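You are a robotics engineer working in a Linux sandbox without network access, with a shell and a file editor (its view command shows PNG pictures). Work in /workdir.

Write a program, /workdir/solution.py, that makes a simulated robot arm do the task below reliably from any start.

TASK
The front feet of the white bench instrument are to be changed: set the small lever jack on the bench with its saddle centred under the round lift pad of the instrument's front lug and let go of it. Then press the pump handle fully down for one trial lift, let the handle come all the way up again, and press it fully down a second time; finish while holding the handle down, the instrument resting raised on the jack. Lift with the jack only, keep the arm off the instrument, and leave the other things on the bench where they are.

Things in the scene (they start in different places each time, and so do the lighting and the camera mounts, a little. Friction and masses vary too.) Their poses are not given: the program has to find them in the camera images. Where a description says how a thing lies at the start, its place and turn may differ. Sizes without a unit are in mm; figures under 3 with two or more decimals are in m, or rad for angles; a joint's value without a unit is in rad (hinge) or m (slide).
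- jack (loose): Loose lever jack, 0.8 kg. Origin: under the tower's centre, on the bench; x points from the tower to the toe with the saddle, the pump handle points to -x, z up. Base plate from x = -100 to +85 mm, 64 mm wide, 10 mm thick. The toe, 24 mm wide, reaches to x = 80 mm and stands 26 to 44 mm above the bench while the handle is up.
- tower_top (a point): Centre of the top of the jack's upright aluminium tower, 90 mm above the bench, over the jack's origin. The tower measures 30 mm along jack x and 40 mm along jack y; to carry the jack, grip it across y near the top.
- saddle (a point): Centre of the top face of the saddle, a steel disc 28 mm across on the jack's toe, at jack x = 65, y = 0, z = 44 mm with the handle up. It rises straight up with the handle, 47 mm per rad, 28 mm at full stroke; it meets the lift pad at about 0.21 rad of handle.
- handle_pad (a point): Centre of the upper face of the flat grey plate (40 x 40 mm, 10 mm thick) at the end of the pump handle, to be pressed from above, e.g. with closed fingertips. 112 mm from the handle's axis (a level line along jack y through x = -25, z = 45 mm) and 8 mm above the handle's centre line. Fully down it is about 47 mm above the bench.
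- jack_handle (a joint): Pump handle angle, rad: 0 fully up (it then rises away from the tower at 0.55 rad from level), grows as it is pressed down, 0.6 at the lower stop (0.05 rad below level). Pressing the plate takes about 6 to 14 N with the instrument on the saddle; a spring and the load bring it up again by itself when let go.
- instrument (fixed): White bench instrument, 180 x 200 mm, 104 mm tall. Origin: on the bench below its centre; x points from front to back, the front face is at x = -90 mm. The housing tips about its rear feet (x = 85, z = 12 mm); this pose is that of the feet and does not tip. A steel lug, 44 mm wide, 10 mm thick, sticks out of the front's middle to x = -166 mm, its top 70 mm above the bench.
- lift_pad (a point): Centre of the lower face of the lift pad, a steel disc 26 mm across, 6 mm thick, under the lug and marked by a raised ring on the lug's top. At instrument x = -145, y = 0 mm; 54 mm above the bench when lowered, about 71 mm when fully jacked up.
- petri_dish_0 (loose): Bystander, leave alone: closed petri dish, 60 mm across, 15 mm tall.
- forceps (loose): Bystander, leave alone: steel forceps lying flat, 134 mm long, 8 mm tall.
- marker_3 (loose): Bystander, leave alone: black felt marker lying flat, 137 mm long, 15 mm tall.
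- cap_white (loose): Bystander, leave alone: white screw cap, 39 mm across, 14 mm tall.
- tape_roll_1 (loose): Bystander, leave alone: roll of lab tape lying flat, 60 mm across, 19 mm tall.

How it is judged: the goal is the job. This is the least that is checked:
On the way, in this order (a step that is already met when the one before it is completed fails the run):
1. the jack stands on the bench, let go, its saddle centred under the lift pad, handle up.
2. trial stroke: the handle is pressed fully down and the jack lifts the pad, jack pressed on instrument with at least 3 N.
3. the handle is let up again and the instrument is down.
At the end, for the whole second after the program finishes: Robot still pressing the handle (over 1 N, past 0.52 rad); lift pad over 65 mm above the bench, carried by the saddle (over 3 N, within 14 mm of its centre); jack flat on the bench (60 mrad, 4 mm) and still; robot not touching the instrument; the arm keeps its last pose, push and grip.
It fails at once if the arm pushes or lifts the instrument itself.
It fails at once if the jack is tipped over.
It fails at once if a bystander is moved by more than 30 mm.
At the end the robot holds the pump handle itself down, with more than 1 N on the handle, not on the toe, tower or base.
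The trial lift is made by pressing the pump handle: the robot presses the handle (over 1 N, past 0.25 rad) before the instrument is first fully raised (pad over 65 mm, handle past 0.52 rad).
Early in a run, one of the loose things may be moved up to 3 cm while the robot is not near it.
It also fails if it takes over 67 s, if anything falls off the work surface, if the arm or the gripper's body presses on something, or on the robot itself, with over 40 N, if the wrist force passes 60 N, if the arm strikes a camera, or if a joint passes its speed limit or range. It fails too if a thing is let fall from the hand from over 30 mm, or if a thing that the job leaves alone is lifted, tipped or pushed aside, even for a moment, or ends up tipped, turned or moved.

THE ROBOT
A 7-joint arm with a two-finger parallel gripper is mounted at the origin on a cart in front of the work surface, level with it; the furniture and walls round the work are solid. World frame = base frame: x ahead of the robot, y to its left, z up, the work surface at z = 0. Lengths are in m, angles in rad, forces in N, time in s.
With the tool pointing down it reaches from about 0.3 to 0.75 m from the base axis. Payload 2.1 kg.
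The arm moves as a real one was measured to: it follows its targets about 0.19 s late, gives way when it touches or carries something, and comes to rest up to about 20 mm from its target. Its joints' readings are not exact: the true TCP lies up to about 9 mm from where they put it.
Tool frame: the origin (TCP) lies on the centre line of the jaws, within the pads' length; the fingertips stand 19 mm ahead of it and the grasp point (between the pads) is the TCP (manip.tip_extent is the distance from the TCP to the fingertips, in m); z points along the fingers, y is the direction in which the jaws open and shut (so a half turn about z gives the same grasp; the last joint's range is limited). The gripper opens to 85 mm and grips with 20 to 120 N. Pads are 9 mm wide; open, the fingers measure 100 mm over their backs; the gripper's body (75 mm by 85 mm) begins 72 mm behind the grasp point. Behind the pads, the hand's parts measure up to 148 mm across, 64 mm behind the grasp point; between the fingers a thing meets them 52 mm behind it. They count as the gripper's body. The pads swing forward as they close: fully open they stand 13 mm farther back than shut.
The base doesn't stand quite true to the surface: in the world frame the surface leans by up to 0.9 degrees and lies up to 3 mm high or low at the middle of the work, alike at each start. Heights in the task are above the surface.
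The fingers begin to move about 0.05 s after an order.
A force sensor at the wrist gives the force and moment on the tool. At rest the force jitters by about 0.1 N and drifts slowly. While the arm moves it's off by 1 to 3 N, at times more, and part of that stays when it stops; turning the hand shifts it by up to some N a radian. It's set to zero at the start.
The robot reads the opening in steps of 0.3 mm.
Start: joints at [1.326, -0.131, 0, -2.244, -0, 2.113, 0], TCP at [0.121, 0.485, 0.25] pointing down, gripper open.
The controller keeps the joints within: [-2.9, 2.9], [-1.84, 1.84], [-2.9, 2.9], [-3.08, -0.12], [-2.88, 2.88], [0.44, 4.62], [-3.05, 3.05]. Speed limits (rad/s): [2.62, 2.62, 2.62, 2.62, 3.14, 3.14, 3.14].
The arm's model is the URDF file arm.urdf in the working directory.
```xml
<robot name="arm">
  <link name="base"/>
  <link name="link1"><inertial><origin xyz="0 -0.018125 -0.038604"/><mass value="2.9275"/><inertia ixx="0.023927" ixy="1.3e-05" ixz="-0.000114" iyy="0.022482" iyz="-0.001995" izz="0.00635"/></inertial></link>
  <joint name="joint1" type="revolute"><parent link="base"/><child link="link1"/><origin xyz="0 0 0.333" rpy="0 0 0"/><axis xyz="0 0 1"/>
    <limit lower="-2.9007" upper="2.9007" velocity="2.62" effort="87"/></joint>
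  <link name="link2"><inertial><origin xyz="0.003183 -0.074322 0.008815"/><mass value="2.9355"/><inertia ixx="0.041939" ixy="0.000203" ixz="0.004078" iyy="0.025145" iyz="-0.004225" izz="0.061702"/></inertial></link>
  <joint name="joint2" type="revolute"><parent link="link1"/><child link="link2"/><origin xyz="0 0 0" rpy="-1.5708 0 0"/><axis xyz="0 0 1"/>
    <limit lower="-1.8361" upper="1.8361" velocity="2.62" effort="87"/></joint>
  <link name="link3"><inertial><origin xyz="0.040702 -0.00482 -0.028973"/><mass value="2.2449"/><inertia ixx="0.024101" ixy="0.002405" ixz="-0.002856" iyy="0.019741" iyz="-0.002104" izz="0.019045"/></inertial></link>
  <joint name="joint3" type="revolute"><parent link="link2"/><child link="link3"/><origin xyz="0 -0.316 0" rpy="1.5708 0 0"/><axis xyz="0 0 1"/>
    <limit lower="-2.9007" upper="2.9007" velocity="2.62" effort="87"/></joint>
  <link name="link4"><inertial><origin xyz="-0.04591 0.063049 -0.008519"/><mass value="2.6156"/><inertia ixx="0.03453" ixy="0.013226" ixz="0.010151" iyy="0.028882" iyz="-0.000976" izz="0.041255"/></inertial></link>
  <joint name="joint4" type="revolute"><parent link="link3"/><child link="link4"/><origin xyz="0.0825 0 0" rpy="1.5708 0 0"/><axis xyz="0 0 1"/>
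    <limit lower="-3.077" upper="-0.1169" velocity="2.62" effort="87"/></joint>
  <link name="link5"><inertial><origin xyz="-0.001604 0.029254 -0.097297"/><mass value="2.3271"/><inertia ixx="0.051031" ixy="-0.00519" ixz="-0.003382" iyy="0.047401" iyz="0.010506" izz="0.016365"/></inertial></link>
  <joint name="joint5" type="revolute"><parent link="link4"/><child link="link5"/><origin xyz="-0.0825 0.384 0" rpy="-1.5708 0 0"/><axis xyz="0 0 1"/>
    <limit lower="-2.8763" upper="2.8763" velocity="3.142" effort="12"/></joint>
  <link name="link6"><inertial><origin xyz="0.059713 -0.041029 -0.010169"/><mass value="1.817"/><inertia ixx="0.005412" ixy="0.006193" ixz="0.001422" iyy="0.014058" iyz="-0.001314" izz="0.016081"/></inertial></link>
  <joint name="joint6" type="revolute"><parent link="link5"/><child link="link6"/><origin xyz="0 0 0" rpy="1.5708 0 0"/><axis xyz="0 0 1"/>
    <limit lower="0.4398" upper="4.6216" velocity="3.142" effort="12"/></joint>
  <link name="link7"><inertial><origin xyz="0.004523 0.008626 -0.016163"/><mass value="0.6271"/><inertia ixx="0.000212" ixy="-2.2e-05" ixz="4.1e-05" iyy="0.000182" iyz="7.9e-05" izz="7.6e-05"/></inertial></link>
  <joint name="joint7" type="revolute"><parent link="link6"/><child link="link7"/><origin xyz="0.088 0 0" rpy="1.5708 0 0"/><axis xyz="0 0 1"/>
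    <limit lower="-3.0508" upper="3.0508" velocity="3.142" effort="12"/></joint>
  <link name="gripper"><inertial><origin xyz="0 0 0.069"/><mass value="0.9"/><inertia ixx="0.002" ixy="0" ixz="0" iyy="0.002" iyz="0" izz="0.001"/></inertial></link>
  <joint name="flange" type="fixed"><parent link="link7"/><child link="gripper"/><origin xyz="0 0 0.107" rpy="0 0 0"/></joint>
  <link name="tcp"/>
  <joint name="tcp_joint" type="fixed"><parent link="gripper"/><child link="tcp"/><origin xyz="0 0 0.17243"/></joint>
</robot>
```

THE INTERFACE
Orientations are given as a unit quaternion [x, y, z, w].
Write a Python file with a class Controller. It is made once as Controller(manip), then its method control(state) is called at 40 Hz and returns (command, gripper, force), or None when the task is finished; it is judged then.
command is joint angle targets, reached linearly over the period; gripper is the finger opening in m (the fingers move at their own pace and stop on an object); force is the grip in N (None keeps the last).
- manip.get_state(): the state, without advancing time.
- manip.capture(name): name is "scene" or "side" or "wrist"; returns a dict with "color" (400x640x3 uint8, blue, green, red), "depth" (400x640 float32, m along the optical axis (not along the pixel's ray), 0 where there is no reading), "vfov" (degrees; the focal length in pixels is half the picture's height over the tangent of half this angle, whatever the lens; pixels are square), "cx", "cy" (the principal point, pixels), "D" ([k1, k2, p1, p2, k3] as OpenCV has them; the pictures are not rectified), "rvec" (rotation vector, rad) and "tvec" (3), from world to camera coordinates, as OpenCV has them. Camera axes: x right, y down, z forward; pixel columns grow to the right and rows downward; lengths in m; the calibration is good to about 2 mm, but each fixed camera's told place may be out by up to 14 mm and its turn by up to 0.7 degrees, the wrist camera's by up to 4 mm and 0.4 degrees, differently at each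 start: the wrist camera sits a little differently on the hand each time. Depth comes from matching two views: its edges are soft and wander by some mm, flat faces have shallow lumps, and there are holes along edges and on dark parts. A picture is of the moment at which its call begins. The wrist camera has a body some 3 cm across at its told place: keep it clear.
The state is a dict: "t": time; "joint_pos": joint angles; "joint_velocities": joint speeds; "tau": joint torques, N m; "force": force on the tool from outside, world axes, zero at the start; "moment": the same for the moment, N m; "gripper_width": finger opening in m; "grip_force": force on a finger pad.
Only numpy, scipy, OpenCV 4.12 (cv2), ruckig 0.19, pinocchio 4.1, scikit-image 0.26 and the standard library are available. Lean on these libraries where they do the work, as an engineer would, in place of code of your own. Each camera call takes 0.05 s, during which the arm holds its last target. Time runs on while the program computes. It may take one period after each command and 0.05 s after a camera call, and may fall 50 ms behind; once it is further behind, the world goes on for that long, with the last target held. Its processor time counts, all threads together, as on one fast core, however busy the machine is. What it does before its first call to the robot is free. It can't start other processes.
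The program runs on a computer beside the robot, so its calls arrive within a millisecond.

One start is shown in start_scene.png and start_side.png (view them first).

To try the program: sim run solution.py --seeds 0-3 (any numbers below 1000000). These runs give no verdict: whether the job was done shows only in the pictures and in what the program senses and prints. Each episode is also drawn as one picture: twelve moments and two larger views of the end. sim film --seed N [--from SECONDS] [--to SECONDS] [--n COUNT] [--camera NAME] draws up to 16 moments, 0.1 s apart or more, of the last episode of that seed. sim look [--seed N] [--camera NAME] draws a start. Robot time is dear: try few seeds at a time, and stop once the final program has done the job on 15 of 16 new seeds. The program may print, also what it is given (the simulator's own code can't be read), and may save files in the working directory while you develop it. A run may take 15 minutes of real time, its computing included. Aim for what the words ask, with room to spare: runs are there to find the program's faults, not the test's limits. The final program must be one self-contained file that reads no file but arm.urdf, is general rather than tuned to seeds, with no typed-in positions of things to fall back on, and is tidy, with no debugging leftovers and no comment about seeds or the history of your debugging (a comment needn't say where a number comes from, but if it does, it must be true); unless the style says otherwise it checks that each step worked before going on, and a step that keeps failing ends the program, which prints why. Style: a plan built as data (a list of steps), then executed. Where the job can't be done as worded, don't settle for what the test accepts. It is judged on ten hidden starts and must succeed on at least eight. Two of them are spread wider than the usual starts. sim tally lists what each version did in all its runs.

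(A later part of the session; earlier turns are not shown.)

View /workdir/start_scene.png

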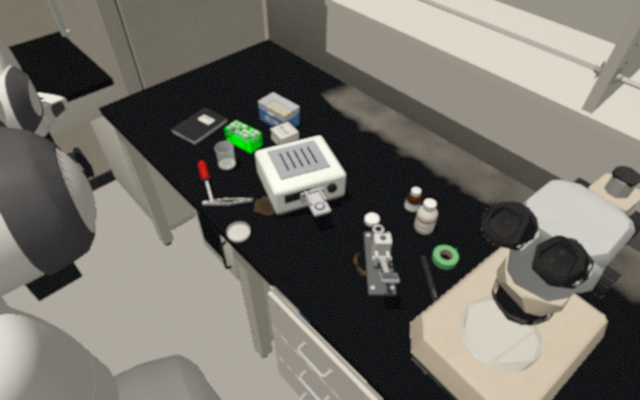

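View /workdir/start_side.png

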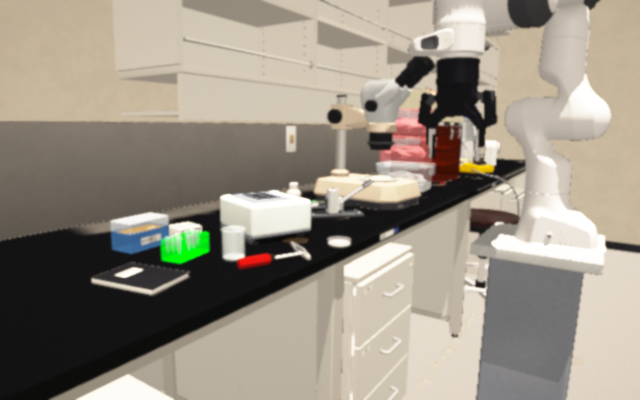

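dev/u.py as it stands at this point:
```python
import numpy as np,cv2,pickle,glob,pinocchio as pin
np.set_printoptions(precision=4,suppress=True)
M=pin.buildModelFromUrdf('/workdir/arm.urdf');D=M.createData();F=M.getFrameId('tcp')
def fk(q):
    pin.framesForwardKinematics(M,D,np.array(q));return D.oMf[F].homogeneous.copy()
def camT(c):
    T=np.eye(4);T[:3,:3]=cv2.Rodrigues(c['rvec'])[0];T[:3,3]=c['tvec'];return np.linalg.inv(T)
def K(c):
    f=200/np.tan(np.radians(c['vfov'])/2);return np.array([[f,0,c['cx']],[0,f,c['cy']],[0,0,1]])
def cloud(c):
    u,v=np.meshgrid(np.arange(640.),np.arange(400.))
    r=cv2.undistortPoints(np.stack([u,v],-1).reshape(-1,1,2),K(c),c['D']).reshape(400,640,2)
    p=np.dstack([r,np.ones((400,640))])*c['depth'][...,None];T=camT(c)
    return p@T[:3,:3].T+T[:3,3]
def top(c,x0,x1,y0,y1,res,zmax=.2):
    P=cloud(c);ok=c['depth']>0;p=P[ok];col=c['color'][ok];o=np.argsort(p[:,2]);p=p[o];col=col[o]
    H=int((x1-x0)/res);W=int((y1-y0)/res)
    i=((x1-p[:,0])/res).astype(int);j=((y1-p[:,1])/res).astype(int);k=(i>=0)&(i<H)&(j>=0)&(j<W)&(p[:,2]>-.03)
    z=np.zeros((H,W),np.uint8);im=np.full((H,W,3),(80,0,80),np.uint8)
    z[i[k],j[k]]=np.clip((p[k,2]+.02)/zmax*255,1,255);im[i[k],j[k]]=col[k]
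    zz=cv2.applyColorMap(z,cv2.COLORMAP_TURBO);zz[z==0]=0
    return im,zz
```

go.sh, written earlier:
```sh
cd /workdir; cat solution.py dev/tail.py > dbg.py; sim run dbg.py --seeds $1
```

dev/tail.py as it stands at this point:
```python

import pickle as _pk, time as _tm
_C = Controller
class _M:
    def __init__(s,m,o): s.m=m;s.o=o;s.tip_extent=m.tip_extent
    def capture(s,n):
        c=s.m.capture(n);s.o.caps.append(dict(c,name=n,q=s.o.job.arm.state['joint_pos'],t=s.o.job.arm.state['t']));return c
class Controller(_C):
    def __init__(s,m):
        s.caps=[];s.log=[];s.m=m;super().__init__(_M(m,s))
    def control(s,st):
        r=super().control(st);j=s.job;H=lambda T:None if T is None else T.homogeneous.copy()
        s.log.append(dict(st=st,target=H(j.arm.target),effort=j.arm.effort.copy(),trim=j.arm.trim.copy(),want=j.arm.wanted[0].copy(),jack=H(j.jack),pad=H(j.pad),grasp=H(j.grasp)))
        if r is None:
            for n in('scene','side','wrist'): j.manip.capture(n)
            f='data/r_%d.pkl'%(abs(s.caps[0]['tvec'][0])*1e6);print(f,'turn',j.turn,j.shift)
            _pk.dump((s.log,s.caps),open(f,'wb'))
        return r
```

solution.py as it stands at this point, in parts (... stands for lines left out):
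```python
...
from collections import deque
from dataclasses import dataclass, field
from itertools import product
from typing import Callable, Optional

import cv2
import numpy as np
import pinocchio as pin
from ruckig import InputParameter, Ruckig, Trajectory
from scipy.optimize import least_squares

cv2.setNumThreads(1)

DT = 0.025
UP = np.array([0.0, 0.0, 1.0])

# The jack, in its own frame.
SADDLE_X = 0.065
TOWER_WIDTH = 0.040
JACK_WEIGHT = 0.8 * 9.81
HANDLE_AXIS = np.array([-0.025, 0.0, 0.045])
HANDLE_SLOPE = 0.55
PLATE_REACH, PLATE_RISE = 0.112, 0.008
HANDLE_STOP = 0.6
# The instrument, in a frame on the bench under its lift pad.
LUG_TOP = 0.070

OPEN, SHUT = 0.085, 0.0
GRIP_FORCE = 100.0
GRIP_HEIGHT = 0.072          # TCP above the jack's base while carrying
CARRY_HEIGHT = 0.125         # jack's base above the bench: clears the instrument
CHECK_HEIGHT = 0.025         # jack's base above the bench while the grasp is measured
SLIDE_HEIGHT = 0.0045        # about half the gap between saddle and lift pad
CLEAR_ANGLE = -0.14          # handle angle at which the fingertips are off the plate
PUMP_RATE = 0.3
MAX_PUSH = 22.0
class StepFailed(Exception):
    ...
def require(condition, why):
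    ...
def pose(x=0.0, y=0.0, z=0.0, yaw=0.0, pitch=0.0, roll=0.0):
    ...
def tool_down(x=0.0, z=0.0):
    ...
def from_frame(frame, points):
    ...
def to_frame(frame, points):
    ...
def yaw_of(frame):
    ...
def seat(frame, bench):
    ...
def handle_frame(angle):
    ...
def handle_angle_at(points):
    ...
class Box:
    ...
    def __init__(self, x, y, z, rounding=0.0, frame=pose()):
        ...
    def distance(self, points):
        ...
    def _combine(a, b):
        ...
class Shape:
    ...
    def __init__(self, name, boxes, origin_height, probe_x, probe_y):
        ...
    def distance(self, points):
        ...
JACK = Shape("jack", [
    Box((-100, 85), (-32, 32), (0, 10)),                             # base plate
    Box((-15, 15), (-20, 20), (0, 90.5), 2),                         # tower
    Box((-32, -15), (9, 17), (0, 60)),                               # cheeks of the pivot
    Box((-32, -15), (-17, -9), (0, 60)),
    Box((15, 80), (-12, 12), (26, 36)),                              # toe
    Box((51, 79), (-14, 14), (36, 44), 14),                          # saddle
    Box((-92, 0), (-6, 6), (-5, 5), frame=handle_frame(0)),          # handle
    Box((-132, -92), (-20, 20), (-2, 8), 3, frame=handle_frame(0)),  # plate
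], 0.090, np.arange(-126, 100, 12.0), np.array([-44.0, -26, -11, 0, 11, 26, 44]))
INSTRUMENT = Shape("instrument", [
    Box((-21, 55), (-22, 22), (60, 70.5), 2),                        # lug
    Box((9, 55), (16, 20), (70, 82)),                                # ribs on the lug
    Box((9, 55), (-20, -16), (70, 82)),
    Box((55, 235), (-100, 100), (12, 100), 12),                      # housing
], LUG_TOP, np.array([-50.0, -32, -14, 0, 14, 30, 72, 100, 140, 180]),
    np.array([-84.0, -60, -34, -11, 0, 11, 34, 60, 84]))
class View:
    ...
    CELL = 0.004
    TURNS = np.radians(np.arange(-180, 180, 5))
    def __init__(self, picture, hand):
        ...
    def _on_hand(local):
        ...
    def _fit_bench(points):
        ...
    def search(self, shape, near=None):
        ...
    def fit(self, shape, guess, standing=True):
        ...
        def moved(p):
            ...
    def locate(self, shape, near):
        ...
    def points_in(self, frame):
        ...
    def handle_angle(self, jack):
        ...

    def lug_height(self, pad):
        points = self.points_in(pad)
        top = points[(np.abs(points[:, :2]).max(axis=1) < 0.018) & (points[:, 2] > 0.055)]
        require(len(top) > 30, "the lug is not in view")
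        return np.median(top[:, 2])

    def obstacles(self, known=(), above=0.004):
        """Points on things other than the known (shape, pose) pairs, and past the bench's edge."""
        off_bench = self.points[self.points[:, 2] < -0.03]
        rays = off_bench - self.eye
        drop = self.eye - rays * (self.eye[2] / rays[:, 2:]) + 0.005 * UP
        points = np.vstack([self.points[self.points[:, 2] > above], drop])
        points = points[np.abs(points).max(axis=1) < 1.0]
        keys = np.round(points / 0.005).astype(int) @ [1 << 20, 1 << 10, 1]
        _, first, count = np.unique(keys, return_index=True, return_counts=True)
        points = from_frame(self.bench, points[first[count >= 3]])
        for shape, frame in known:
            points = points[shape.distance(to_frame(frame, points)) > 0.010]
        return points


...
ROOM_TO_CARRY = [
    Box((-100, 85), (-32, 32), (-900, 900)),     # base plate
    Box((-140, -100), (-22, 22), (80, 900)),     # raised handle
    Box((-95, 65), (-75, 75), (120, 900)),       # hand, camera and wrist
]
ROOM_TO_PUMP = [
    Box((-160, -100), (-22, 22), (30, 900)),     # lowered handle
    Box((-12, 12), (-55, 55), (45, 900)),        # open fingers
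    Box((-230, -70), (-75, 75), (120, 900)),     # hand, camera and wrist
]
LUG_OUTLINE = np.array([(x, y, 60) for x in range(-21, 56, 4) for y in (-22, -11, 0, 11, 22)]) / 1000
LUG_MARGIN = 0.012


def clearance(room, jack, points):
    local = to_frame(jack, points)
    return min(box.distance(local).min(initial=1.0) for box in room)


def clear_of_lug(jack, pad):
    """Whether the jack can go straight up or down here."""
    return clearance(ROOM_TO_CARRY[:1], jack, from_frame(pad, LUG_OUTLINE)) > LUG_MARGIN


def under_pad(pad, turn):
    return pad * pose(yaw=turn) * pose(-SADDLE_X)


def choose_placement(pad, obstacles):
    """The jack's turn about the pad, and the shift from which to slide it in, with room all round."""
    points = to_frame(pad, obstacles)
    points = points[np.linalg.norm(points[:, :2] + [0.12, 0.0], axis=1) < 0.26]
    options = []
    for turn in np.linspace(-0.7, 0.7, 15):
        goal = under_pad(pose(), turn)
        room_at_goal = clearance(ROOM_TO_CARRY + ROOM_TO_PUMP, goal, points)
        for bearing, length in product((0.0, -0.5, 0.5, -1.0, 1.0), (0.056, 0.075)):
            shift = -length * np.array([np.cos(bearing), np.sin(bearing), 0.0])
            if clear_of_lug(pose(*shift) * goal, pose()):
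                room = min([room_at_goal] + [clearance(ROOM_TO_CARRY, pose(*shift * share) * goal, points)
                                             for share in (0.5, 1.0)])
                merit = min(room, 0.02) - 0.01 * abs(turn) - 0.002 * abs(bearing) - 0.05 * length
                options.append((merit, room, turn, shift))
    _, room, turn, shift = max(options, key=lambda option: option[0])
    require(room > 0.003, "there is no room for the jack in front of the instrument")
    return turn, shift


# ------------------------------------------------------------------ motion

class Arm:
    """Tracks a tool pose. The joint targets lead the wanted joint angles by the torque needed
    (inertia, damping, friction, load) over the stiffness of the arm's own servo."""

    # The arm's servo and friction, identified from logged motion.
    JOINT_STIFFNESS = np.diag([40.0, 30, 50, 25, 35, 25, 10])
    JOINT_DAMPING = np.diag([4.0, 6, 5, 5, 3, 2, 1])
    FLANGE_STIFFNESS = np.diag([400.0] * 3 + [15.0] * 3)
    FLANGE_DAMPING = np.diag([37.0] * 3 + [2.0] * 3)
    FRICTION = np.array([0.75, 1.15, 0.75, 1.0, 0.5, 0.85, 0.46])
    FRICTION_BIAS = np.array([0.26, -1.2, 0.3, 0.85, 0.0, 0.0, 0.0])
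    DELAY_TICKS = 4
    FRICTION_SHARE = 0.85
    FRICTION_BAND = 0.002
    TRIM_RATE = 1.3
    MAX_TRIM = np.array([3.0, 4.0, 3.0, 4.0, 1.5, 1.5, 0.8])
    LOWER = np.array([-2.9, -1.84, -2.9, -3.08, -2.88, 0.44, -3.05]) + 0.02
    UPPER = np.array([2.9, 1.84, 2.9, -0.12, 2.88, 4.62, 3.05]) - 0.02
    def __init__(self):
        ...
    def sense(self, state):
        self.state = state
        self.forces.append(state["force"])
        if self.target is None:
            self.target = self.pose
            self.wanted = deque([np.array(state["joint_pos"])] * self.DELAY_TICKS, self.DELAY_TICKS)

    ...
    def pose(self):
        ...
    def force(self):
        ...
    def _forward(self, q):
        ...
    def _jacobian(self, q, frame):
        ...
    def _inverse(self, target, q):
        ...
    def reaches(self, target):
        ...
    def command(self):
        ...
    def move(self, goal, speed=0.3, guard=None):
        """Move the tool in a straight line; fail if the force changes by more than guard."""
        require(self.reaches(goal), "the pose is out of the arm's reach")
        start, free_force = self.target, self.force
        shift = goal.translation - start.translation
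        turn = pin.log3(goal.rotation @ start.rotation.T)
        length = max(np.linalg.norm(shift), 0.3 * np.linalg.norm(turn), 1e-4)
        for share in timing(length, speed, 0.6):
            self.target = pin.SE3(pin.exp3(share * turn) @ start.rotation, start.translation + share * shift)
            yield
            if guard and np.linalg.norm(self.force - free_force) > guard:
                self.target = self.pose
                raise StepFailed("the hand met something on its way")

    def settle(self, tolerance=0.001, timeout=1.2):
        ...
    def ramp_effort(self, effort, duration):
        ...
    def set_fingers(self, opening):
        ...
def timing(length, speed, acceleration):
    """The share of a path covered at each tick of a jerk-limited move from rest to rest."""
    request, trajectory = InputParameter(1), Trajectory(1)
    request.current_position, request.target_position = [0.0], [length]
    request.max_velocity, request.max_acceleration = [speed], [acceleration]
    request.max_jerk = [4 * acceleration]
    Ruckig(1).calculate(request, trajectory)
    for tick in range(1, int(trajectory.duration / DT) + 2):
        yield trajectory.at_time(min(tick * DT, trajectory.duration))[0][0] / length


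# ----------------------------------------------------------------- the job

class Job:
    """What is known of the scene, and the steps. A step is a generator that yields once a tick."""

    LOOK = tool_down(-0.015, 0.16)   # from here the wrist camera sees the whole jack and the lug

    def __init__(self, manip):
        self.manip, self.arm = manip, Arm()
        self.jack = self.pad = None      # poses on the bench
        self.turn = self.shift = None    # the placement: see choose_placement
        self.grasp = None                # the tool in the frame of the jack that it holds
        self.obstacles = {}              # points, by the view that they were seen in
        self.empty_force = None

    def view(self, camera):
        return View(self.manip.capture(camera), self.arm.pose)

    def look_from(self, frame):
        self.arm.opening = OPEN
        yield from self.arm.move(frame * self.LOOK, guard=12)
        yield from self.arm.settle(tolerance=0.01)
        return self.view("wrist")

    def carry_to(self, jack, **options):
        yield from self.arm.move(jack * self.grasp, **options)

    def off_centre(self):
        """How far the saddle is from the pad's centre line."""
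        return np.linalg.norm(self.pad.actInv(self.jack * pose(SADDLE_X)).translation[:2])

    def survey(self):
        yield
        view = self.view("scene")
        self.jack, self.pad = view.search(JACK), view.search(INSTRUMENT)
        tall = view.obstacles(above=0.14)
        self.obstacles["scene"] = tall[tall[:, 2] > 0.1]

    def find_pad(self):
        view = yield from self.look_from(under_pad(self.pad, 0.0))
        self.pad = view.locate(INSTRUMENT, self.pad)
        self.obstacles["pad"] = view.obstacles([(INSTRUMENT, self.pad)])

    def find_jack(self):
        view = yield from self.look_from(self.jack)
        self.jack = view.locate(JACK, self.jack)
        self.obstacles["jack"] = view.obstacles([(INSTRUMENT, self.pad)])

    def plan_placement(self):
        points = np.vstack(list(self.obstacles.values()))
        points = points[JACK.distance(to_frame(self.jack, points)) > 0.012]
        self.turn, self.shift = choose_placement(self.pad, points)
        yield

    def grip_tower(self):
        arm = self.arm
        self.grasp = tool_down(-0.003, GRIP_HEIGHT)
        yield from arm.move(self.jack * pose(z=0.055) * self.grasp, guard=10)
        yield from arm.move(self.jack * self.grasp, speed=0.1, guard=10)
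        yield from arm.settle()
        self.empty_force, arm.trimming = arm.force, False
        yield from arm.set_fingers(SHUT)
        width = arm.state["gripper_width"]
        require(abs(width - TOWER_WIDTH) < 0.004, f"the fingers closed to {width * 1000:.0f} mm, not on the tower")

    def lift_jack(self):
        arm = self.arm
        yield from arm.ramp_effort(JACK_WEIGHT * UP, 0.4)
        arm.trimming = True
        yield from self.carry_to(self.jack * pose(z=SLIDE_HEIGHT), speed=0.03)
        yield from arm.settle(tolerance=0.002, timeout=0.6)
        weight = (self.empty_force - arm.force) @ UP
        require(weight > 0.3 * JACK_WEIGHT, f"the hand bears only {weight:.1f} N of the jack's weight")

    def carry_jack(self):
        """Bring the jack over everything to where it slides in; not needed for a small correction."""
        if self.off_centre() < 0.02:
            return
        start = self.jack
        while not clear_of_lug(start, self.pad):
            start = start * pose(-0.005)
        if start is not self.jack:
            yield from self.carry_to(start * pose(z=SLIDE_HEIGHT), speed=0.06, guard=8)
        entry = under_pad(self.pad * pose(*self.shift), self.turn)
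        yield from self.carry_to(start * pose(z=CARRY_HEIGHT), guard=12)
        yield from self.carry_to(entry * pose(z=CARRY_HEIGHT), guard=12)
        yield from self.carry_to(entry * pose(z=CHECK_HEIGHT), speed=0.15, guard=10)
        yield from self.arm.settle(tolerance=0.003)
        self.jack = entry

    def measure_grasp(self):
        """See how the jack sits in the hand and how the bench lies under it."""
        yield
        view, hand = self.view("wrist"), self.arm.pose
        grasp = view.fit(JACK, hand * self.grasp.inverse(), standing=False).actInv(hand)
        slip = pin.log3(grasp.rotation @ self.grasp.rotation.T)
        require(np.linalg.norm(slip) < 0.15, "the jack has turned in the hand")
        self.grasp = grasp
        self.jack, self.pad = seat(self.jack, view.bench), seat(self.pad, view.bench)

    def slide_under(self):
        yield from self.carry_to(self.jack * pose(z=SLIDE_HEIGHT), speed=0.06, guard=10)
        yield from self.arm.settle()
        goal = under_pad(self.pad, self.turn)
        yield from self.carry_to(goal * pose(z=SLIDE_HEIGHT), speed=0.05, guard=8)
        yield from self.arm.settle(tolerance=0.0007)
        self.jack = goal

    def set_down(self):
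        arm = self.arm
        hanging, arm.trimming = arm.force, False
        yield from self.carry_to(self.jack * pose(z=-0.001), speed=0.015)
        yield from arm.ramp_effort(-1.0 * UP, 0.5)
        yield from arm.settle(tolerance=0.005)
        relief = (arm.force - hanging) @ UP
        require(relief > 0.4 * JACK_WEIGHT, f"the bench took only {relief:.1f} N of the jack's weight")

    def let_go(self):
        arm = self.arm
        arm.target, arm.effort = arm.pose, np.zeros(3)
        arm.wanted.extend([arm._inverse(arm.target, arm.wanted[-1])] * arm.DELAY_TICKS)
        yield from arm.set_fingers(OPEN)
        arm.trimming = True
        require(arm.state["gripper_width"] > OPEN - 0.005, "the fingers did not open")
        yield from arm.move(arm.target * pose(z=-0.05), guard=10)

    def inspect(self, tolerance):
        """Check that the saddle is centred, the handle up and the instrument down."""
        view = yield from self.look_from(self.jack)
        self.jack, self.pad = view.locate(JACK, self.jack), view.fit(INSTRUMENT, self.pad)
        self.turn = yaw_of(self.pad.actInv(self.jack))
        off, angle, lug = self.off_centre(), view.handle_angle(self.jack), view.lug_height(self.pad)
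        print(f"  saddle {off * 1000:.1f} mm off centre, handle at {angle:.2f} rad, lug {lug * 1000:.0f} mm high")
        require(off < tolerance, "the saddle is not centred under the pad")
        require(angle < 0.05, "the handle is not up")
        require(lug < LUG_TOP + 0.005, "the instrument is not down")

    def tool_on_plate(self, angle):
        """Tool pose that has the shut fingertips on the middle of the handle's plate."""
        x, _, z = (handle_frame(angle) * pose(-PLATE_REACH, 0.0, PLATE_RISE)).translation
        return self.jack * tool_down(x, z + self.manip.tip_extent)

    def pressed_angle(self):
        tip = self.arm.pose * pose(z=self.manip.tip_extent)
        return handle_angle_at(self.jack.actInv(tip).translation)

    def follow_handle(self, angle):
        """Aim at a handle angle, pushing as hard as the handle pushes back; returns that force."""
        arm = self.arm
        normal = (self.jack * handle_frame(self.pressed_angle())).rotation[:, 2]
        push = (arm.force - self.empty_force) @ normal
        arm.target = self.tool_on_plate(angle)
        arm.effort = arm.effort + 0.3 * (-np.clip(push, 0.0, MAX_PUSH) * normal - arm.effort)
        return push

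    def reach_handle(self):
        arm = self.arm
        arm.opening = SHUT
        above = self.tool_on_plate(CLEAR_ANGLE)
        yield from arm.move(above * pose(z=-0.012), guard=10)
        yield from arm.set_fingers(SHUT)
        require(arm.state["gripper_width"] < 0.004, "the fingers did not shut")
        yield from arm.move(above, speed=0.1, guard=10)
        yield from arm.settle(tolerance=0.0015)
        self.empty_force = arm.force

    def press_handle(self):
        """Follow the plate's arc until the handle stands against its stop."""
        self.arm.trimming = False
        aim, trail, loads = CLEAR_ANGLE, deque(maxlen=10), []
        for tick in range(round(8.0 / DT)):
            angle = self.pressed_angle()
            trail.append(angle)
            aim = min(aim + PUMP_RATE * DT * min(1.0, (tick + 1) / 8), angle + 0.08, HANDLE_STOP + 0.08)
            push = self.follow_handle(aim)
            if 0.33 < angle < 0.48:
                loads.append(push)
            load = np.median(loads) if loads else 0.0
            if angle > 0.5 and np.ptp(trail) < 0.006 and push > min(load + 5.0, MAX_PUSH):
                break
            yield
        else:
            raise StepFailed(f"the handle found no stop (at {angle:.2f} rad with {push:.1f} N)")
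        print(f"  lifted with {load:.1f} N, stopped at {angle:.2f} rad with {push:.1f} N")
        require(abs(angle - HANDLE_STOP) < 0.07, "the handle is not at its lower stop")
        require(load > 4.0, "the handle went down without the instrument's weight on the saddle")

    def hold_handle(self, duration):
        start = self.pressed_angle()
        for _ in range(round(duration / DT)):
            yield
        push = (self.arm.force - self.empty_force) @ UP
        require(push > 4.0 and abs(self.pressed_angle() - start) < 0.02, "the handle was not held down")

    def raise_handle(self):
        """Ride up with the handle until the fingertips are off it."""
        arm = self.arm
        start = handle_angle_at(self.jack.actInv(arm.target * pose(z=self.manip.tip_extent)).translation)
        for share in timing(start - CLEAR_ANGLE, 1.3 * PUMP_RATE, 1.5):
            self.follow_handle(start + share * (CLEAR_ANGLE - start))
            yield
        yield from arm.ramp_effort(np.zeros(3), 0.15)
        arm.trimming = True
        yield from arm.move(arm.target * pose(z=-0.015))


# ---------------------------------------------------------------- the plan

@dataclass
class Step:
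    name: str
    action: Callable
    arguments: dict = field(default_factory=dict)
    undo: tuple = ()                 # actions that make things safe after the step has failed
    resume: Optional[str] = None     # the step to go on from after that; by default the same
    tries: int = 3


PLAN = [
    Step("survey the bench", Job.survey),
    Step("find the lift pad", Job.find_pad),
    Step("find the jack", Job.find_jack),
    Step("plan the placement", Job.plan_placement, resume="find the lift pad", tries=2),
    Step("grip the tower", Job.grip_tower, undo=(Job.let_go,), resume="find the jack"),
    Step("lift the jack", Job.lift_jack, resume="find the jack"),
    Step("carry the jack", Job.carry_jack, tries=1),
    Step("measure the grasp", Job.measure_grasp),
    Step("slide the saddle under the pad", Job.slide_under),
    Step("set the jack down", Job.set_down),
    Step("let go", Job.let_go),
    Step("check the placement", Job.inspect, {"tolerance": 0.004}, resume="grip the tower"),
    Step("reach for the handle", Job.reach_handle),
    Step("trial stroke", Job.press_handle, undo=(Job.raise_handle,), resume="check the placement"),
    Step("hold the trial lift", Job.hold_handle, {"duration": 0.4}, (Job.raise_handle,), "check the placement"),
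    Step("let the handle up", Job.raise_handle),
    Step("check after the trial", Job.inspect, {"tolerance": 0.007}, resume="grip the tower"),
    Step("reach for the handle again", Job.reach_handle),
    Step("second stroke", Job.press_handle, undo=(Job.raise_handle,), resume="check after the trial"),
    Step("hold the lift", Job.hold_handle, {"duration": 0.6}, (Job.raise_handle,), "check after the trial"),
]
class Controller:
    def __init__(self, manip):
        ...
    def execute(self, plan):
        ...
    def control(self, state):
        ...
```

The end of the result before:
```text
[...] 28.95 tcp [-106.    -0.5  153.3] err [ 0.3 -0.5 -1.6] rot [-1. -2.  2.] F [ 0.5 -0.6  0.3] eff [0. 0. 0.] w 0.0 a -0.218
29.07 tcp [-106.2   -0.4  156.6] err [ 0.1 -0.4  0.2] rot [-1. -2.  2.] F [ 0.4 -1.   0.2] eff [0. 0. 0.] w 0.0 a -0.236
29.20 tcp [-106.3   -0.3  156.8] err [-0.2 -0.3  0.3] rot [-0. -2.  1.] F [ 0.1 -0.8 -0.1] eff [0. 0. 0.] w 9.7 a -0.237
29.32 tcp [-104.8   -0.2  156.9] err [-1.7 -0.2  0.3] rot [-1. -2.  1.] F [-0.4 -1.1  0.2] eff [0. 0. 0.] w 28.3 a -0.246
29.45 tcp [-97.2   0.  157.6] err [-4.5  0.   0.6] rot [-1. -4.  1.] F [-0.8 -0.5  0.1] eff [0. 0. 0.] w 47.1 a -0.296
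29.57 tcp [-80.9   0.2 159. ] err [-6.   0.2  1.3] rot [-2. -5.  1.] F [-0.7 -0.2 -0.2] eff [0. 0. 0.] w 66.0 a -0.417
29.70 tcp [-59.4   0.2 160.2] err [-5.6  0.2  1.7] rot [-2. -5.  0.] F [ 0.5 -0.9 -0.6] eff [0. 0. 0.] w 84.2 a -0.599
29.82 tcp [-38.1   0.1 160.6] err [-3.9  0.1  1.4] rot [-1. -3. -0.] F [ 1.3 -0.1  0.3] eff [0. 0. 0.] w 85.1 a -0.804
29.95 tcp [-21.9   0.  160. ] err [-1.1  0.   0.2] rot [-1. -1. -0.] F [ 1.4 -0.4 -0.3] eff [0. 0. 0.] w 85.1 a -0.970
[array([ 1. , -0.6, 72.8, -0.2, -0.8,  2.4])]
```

```bash
cd /workdir; cat > dev/o.py <<'E'
import sys;sys.path[:0]=['.','dev']
from u import *
import solution as S
ims=[]
for f in sys.argv[1:]:
    log,caps=pickle.load(open(f,'rb'));V=[S.View(c,pin.SE3(fk(c['q']))) for c in caps[:3]]
    pad=V[1].locate(S.INSTRUMENT,V[0].search(S.INSTRUMENT));jack=V[2].locate(S.JACK,V[0].search(S.JACK))
    obs=[V[0].obstacles(above=.14),V[1].obstacles([(S.INSTRUMENT,pad)]),V[2].obstacles([(S.INSTRUMENT,pad)])];obs[0]=obs[0][obs[0][:,2]>.1]
    im=np.zeros((700,700,3),np.uint8);px=lambda p:(int(350-p[1]*1200),int(200-p[0]*1200))
    for o,col in zip(obs,[(0,0,255),(0,255,0),(255,128,0)]):
        k=S.JACK.distance(S.to_frame(jack,o))>.012
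        for p,kk in zip(S.to_frame(pad,o),k):cv2.circle(im,px(p),1,col if kk else (60,60,60),-1)
    o=np.vstack(obs);o=o[S.JACK.distance(S.to_frame(jack,o))>.012];t,sh=S.choose_placement(pad,o);print(t,sh)
    for T,room,c in((S.under_pad(S.pose(),t),S.ROOM_TO_CARRY+S.ROOM_TO_PUMP,(255,255,255)),(S.under_pad(S.pose(*sh),t),S.ROOM_TO_CARRY,(0,255,255))):
        for b in room:cv2.polylines(im,[np.array([px(p) for p in S.from_frame(T*b.frame,b.half*np.array([[1,1,0],[1,-1,0],[-1,-1,0],[-1,1,0]]))])],True,c)
    ims.append(im)
while len(ims)%3:ims.append(im*0)
cv2.imwrite('m.png',np.vstack([np.hstack(ims[i:i+3]) for i in range(0,len(ims),3)]))
cv2.imwrite('m2.png',np.vstack([np.hstack([c['color'] for c in caps[i:i+2]]) for i in(1,3)]))
E
python3 dev/o.py data/r_243754.pkl
```

View /workdir/m.png

View /workdir/m2.png

```text
-0.3 [-0.075 -0.    -0.   ]
```

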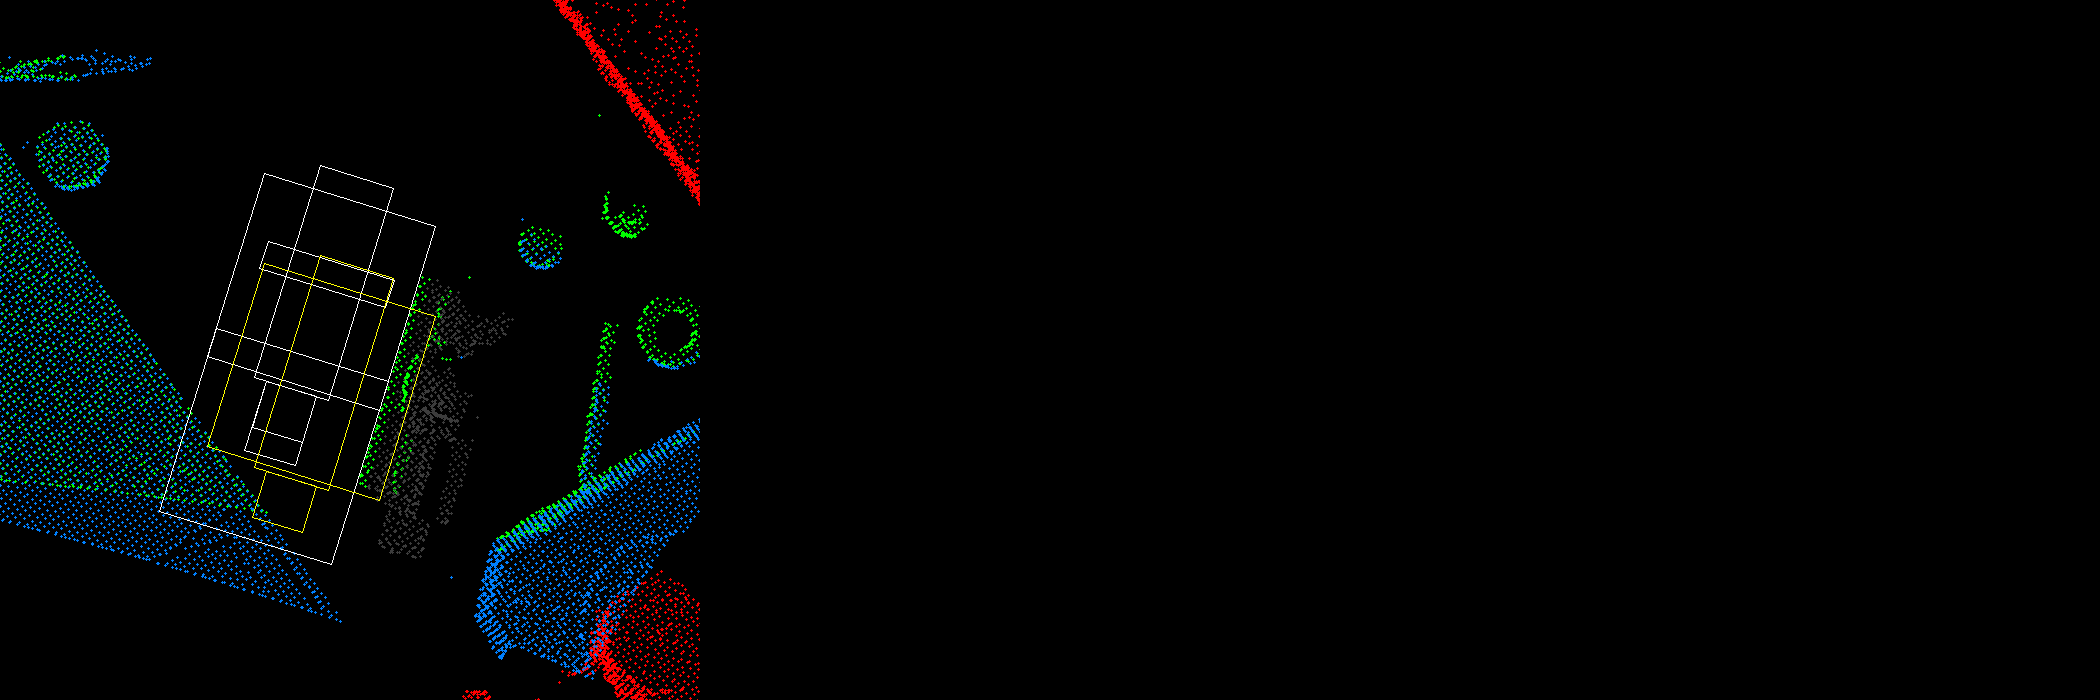

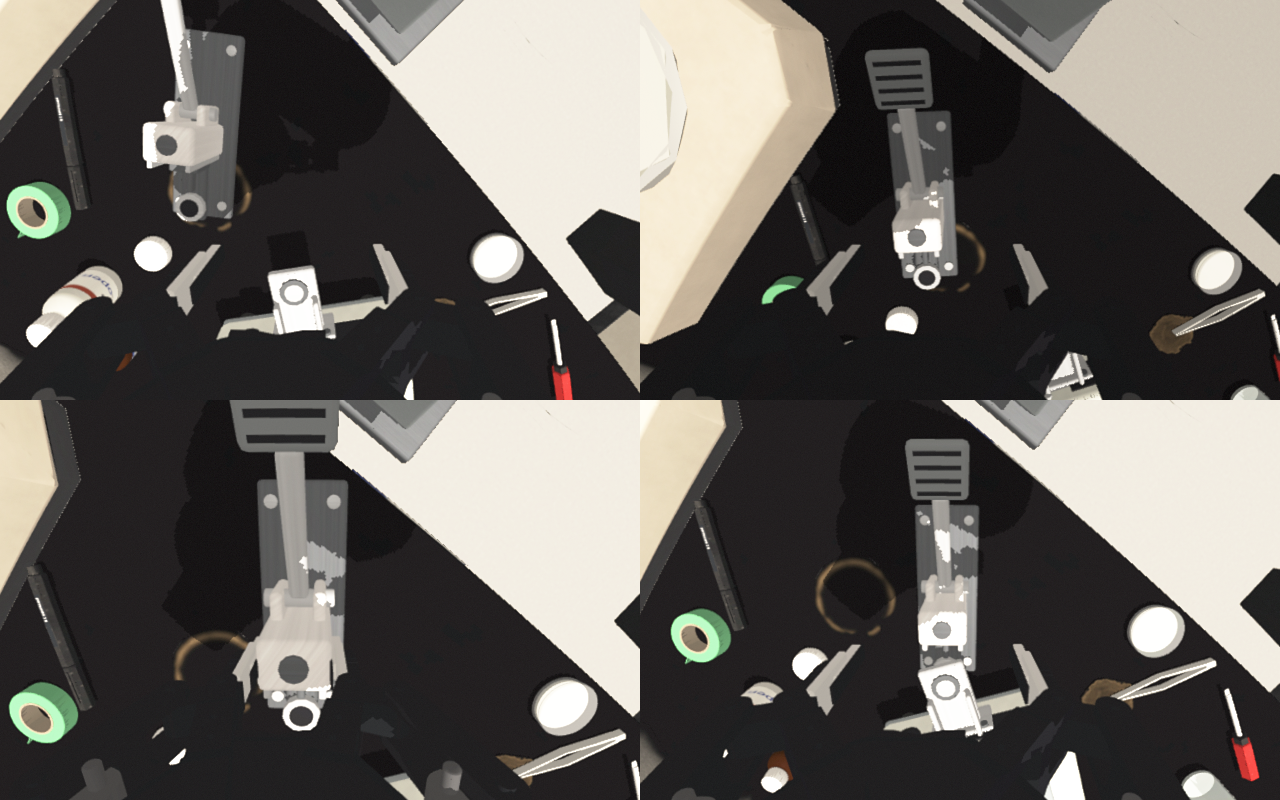

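```bash
cd /workdir; cat > dev/ed.py <<'E'
s=open('solution.py').read()
def r(a,b):
    global s
    assert s.count(a)==1,(s.count(a),a);s=s.replace(a,b)
r("from scipy.optimize import least_squares\n","from scipy.optimize import least_squares\nfrom scipy.spatial import cKDTree\n")
r("OPEN, SHUT = 0.085, 0.0\n","OPEN, AROUND_TOWER, SHUT = 0.085, 0.066, 0.0\n")
r('''    def obstacles(self, known=(), above=0.004):
        """Points on things other than the known (shape, pose) pairs, and past the bench's edge."""
''','''    def obstacles(self):
        """Points on whatever stands on the bench, and points past the bench's edge."""
''')
r("self.points[:, 2] > above]","self.points[:, 2] > 0.004]")
r('''        for shape, frame in known:
            points = points[shape.distance(to_frame(frame, points)) > 0.010]
        return points
''','''        return points[cKDTree(points).query_ball_point(points, 0.009, return_length=True) >= 4]

    def shows_gone(self, points):
        """Which points, seen earlier, stand where this view shows the bare bench."""
        local = to_frame(self.bench, points)
        bare = cKDTree(self.points[np.abs(self.points[:, 2]) < 0.002, :2][::2])
        return (local[:, 2] < 0.13) & (bare.query(local[:, :2], distance_upper_bound=0.004)[0] < 0.003)
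''')
r('''LUG_MARGIN = 0.012
''','''MIN_ROOM, AMPLE_ROOM = 0.003, 0.03
''')
r('''def clear_of_lug(jack, pad):''','''def clear_of_lug(jack, pad, margin):''')
r("> LUG_MARGIN","> margin")
a=s.index("def choose_placement");b=s.index("# ------------------------------------------------------------------ motion")
s=s[:a]+'''def room_for_placement(turn, shift, points):
    """Least gap to the points (in the pad's frame) while the jack slides in and is pumped."""
    goal = under_pad(pose(), turn)
    return min([clearance(ROOM_TO_PUMP, goal, points)]
               + [clearance(ROOM_TO_CARRY, pose(*shift * share) * goal, points) for share in (0.0, 0.5, 1.0)])


def choose_placement(points):
    """The jack's turn about the pad and the shift from which it slides in: straight, room permitting."""
    options = []
    for turn, bearing, length in product(np.linspace(-0.7, 0.7, 15), (0.0, -0.5, 0.5, -1.0, 1.0), (0.056, 0.072)):
        shift = -length * np.array([np.cos(bearing), np.sin(bearing), 0.0])
        if clear_of_lug(under_pad(pose(*shift), turn), pose(), 0.010):
            room = room_for_placement(turn, shift, points)
            merit = min(room, AMPLE_ROOM) - 0.02 * abs(turn) - 0.003 * abs(bearing) - 0.05 * length
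            options.append(((room > MIN_ROOM, merit), turn, shift))
    (fits, _), turn, shift = max(options, key=lambda option: option[0])
    require(fits, "there is no room for the jack in front of the instrument")
    return turn, shift


'''+s[b:]
r('''            self.target = self.pose
            self.wanted = deque([np.array(state["joint_pos"])] * self.DELAY_TICKS, self.DELAY_TICKS)
''','''            self.stay()

    def stay(self):
        """Make the pose that the arm has now its target."""
        q = np.array(self.state["joint_pos"])
        self.target = self.pose
        self.wanted = deque([self._inverse(self.target, q)] * self.DELAY_TICKS, self.DELAY_TICKS)
''')
r('''                self.target = self.pose
                raise''','''                self.stay()
                raise''')
r("self.obstacles = {}              # points, by the view that they were seen in","self.obstacles = None            # points on everything but the jack and the instrument")
r("        self.empty_force = None\n","        self.empty_force = None          # the force sensor's reading with the hand free\n")
r('''    def survey(self):''','''    def note_obstacles(self, view, jack=None):
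        points = np.vstack([self.obstacles[~view.shows_gone(self.obstacles)], view.obstacles()])
        for shape, frame in ((INSTRUMENT, self.pad), (JACK, jack)):
            if frame is not None:
                points = points[shape.distance(to_frame(frame, points)) > 0.011]
        self.obstacles = points

    def obstacles_at_pad(self):
        points = to_frame(self.pad, self.obstacles)
        return points[np.linalg.norm(points[:, :2] + [0.12, 0.0], axis=1) < 0.26]

    def survey(self):''')
r('''        tall = view.obstacles(above=0.14)
        self.obstacles["scene"] = tall[tall[:, 2] > 0.1]
''','''        points = view.obstacles()
        self.obstacles = points[points[:, 2] > 0.15]     # the wrist camera sees the lower ones better
''')
r('''self.obstacles["pad"] = view.obstacles([(INSTRUMENT, self.pad)])''','self.note_obstacles(view)')
r('''self.obstacles["jack"] = view.obstacles([(INSTRUMENT, self.pad)])''','self.note_obstacles(view, self.jack)')
r('''        points = np.vstack(list(self.obstacles.values()))
        points = points[JACK.distance(to_frame(self.jack, points)) > 0.012]
        self.turn, self.shift = choose_placement(self.pad, points)
''','''        self.turn, self.shift = choose_placement(self.obstacles_at_pad())
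''')
r('''        self.grasp = tool_down(-0.003, GRIP_HEIGHT)
''','''        self.grasp, arm.opening = tool_down(-0.003, GRIP_HEIGHT), AROUND_TOWER
''')
r('''        yield from arm.settle()
        self.empty_force, arm.trimming''','''        yield from arm.settle(tolerance=0.0015)
        moved = self.jack.actInv(self.view("wrist").locate(JACK, self.jack))
        require(np.linalg.norm(moved.translation) < 0.005 and abs(yaw_of(moved)) < 0.08,
                "the jack is no longer where it was seen")
        self.empty_force, arm.trimming''')
r("TOWER_WIDTH) < 0.004","TOWER_WIDTH) < 0.006")
r("clear_of_lug(start, self.pad):","clear_of_lug(start, self.pad, 0.006):")
r('''        self.jack, self.pad = seat(self.jack, view.bench), seat(self.pad, view.bench)
''','''        self.jack, self.pad = seat(self.jack, view.bench), seat(self.pad, view.bench)
        self.note_obstacles(view, hand * grasp.inverse())

    def check_way_in(self):
        shift = self.pad.actInv(self.jack * pose(SADDLE_X)).translation
        room = room_for_placement(self.turn, shift, self.obstacles_at_pad())
        require(room > 0.0, "something is in the jack's way")
        yield
''')
r('''        arm.target, arm.effort = arm.pose, np.zeros(3)
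        arm.wanted.extend([arm._inverse(arm.target, arm.wanted[-1])] * arm.DELAY_TICKS)
        yield from arm.set_fingers(OPEN)
''','''        arm.stay()
        arm.effort = np.zeros(3)
        yield from arm.set_fingers(AROUND_TOWER)
''')
r("> OPEN - 0.005","> AROUND_TOWER - 0.005")
r("def follow_handle(self, angle):","def follow_handle(self, angle, limit=MAX_PUSH):")
r('''pushing as hard as the handle pushes back; returns that force."""''','''answering the handle's force up to a limit; returns that force."""''')
r("np.clip(push, 0.0, MAX_PUSH)","np.clip(push, 0.0, limit)")
a=s.index("        aim, trail, loads =");b=s.index("    def hold_handle")
s=s[:a]+'''        aim, trail = CLEAR_ANGLE, deque(maxlen=10)
        idle, loaded = [], []        # forces before and after the saddle meets the pad
        for tick in range(round(8.0 / DT)):
            angle = self.pressed_angle()
            trail.append(angle)
            load = np.median(loaded) if loaded else 0.0
            aim = min(aim + PUMP_RATE * DT * min(1.0, (tick + 1) / 8), angle + 0.08)
            push = self.follow_handle(aim, min(load + 4.0, MAX_PUSH) if angle > 0.48 else MAX_PUSH)
            if 0.05 < angle < 0.15:
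                idle.append(push)
            elif 0.33 < angle < 0.48:
                loaded.append(push)
            elif angle > 0.5 and np.ptp(trail) < 0.006 and push > load + 5.0:
                break
            require(angle < HANDLE_STOP + 0.08, "the fingertips have left the plate")
            yield
        else:
            raise StepFailed(f"the handle found no stop (at {angle:.2f} rad with {push:.1f} N)")
        spring = np.median(idle)
        print(f"  {spring:.1f} N idle, {load:.1f} N lifting, {push:.1f} N at the stop at {angle:.2f} rad")
        require(angle > HANDLE_STOP - 0.06, "the handle has stuck short of its stop")
        require(load > spring + 2.0, "the handle went down without the instrument's weight on the saddle")

'''+s[b:]
r('''Job.lift_jack, resume="find the jack"),''','''Job.lift_jack, undo=(Job.set_down, Job.let_go), resume="find the jack"),''')
r('''    Step("slide the''','''    Step("check the way in", Job.check_way_in, undo=(Job.plan_placement,), resume="carry the jack"),
    Step("slide the''')
r('''Job.lift_jack, undo=(Job.set_down, Job.let_go)''','''Job.lift_jack, undo=(Job.lower_jack, Job.let_go)''')
r('''    def set_down(self):
        arm = self.arm
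        hanging, arm.trimming = arm.force, False
        yield from self.carry_to(self.jack * pose(z=-0.001), speed=0.015)
        yield from arm.ramp_effort(-1.0 * UP, 0.5)
        yield from arm.settle(tolerance=0.005)
        relief = (arm.force - hanging) @ UP
        require(relief > 0.4 * JACK_WEIGHT, f"the bench took only {relief:.1f} N of the jack's weight")
''','''    def lower_jack(self):
        self.arm.trimming = False
        yield from self.carry_to(self.jack * pose(z=-0.001), speed=0.015)
        yield from self.arm.ramp_effort(-1.0 * UP, 0.5)
        yield from self.arm.settle(tolerance=0.005)

    def set_down(self):
        yield from self.lower_jack()
        weight = (self.empty_force - self.arm.force) @ UP
        require(weight < 0.6 * JACK_WEIGHT, f"the hand still bears {weight:.1f} N of the jack's weight")
''')
open('solution.py','w').write(s)
t=open('dev/tail.py').read()
t=t.replace("_pk.dump((s.log,s.caps)","print('room',room_for_placement(j.turn,j.shift,j.obstacles_at_pad()));s.log[-1]['obs']=j.obstacles_at_pad();s.log[-1]['pl']=(j.turn,j.shift);_pk.dump((s.log,s.caps)")
open('dev/tail.py','w').write(t)
E
python3 dev/ed.py; sh dev/go.sh 1-4
```

```text
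seed 1: ran (37.7 s, 1.05 s of it while the program computed)
  peaks (forces smoothed over 0.04 s; joint_speed as a share of its limit): {'wrist_N': 22.52, 'joint_speed': 0.27}
  printed:
      0.0 s  survey the bench
      0.0 s  find the lift pad
      3.1 s  find the jack
      5.3 s  plan the placement
      5.5 s  grip the tower
      8.1 s  lift the jack
      9.4 s  carry the jack
     13.7 s  measure the grasp
     13.8 s  check the way in
     14.0 s  slide the saddle under the pad
     17.7 s  set the jack down
     18.9 s  let go
     20.0 s  check the placement
      saddle 1.4 mm off centre, handle at -0.00 rad, lug 72 mm high
     20.9 s  reach for the handle
     22.9 s  trial stroke
      1.9 N idle, 6.9 N lifting, 16.9 N at the stop at 0.61 rad
     25.8 s  hold the trial lift
     26.2 s  let the handle up
     29.6 s  check after the trial
      saddle 1.6 mm off centre, handle at -0.00 rad, lug 72 mm high
     30.8 s  reach for the handle again
     32.7 s  second stroke
      2.1 N idle, 7.1 N lifting, 17.0 N at the stop at 0.61 rad
     35.6 s  hold the lift
    Done: the instrument rests raised on the jack.
    data/r_263700.pkl turn -0.21955595046659945 [-0.06318594  0.03451864 -0.        ]
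    room 0.032121666164489956
seed 2: ran (37.21 s, 1.01 s of it while the program computed)
  peaks (forces smoothed over 0.04 s; joint_speed as a share of its limit): {'wrist_N': 24.04, 'joint_speed': 0.29}
  printed:
      0.0 s  survey the bench
      0.0 s  find the lift pad
      2.9 s  find the jack
      5.0 s  plan the placement
      5.3 s  grip the tower
      7.9 s  lift the jack
      9.1 s  carry the jack
     13.7 s  measure the grasp
     13.7 s  check the way in
     13.9 s  slide the saddle under the pad
     17.4 s  set the jack down
     18.5 s  let go
     19.6 s  check the placement
      saddle 1.8 mm off centre, handle at -0.01 rad, lug 72 mm high
     20.6 s  reach for the handle
     22.6 s  trial stroke
      2.4 N idle, 7.3 N lifting, 17.8 N at the stop at 0.59 rad
     25.4 s  hold the trial lift
     25.8 s  let the handle up
     29.2 s  check after the trial
      saddle 1.6 mm off centre, handle at -0.00 rad, lug 72 mm high
     30.4 s  reach for the handle again
     32.3 s  second stroke
      1.8 N idle, 7.3 N lifting, 17.7 N at the stop at 0.59 rad
     35.2 s  hold the lift
    Done: the instrument rests raised on the jack.
    data/r_255366.pkl turn -0.007136686368618797 [-0.056 -0.    -0.   ]
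    room 0.02640389483068265
seed 3: ran (37.63 s, 1.02 s of it while the program computed)
  peaks (forces smoothed over 0.04 s; joint_speed as a share of its limit): {'wrist_N': 25.3, 'joint_speed': 0.28}
  printed:
      0.0 s  survey the bench
      0.0 s  find the lift pad
      3.0 s  find the jack
      5.3 s  plan the placement
      5.6 s  grip the tower
      8.2 s  lift the jack
      9.2 s  carry the jack
     14.0 s  measure the grasp
     14.0 s  check the way in
     14.2 s  slide the saddle under the pad
     17.6 s  set the jack down
     18.8 s  let go
     19.9 s  check the placement
      saddle 2.3 mm off centre, handle at -0.01 rad, lug 72 mm high
     20.9 s  reach for the handle
     22.9 s  trial stroke
      2.1 N idle, 6.8 N lifting, 18.4 N at the stop at 0.61 rad
     25.7 s  hold the trial lift
     26.1 s  let the handle up
     29.5 s  check after the trial
      saddle 2.1 mm off centre, handle at -0.01 rad, lug 72 mm high
     30.7 s  reach for the handle again
     32.7 s  second stroke
      2.0 N idle, 6.7 N lifting, 18.5 N at the stop at 0.61 rad
     35.6 s  hold the lift
    Done: the instrument rests raised on the jack.
    data/r_269867.pkl turn -0.11461231974471646 [-0.056 -0.    -0.   ]
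    room 0.02511809181790557
seed 4: ran (36.33 s, 0.98 s of it while the program computed)
  peaks (forces smoothed over 0.04 s; joint_speed as a share of its limit): {'wrist_N': 22.88, 'joint_speed': 0.26}
  printed:
      0.0 s  survey the bench
      0.0 s  find the lift pad
      3.1 s  find the jack
      5.0 s  plan the placement
      5.2 s  grip the tower
      7.9 s  lift the jack
      8.8 s  carry the jack
     13.0 s  measure the grasp
     13.0 s  check the way in
     13.3 s  slide the saddle under the pad
     16.7 s  set the jack down
     17.8 s  let go
     18.9 s  check the placement
      saddle 0.9 mm off centre, handle at -0.00 rad, lug 72 mm high
     19.9 s  reach for the handle
     21.8 s  trial stroke
      1.6 N idle, 7.2 N lifting, 17.7 N at the stop at 0.57 rad
     24.6 s  hold the trial lift
     25.1 s  let the handle up
     28.4 s  check after the trial
      saddle 1.2 mm off centre, handle at -0.00 rad, lug 72 mm high
     29.6 s  reach for the handle again
     31.5 s  second stroke
      1.7 N idle, 7.4 N lifting, 18.3 N at the stop at 0.57 rad
     34.3 s  hold the lift
    Done: the instrument rests raised on the jack.
    data/r_256290.pkl turn -0.014304383534424439 [-0.056 -0.    -0.   ]
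    room 0.051227858828448374
seed 1 drawn, picture: /workdir/pics/film_10_1.png
seed 2 drawn, picture: /workdir/pics/film_10_2.png
seed 3 drawn, picture: /workdir/pics/film_10_3.png
seed 4 drawn, picture: /workdir/pics/film_10_4.png
4 run
```

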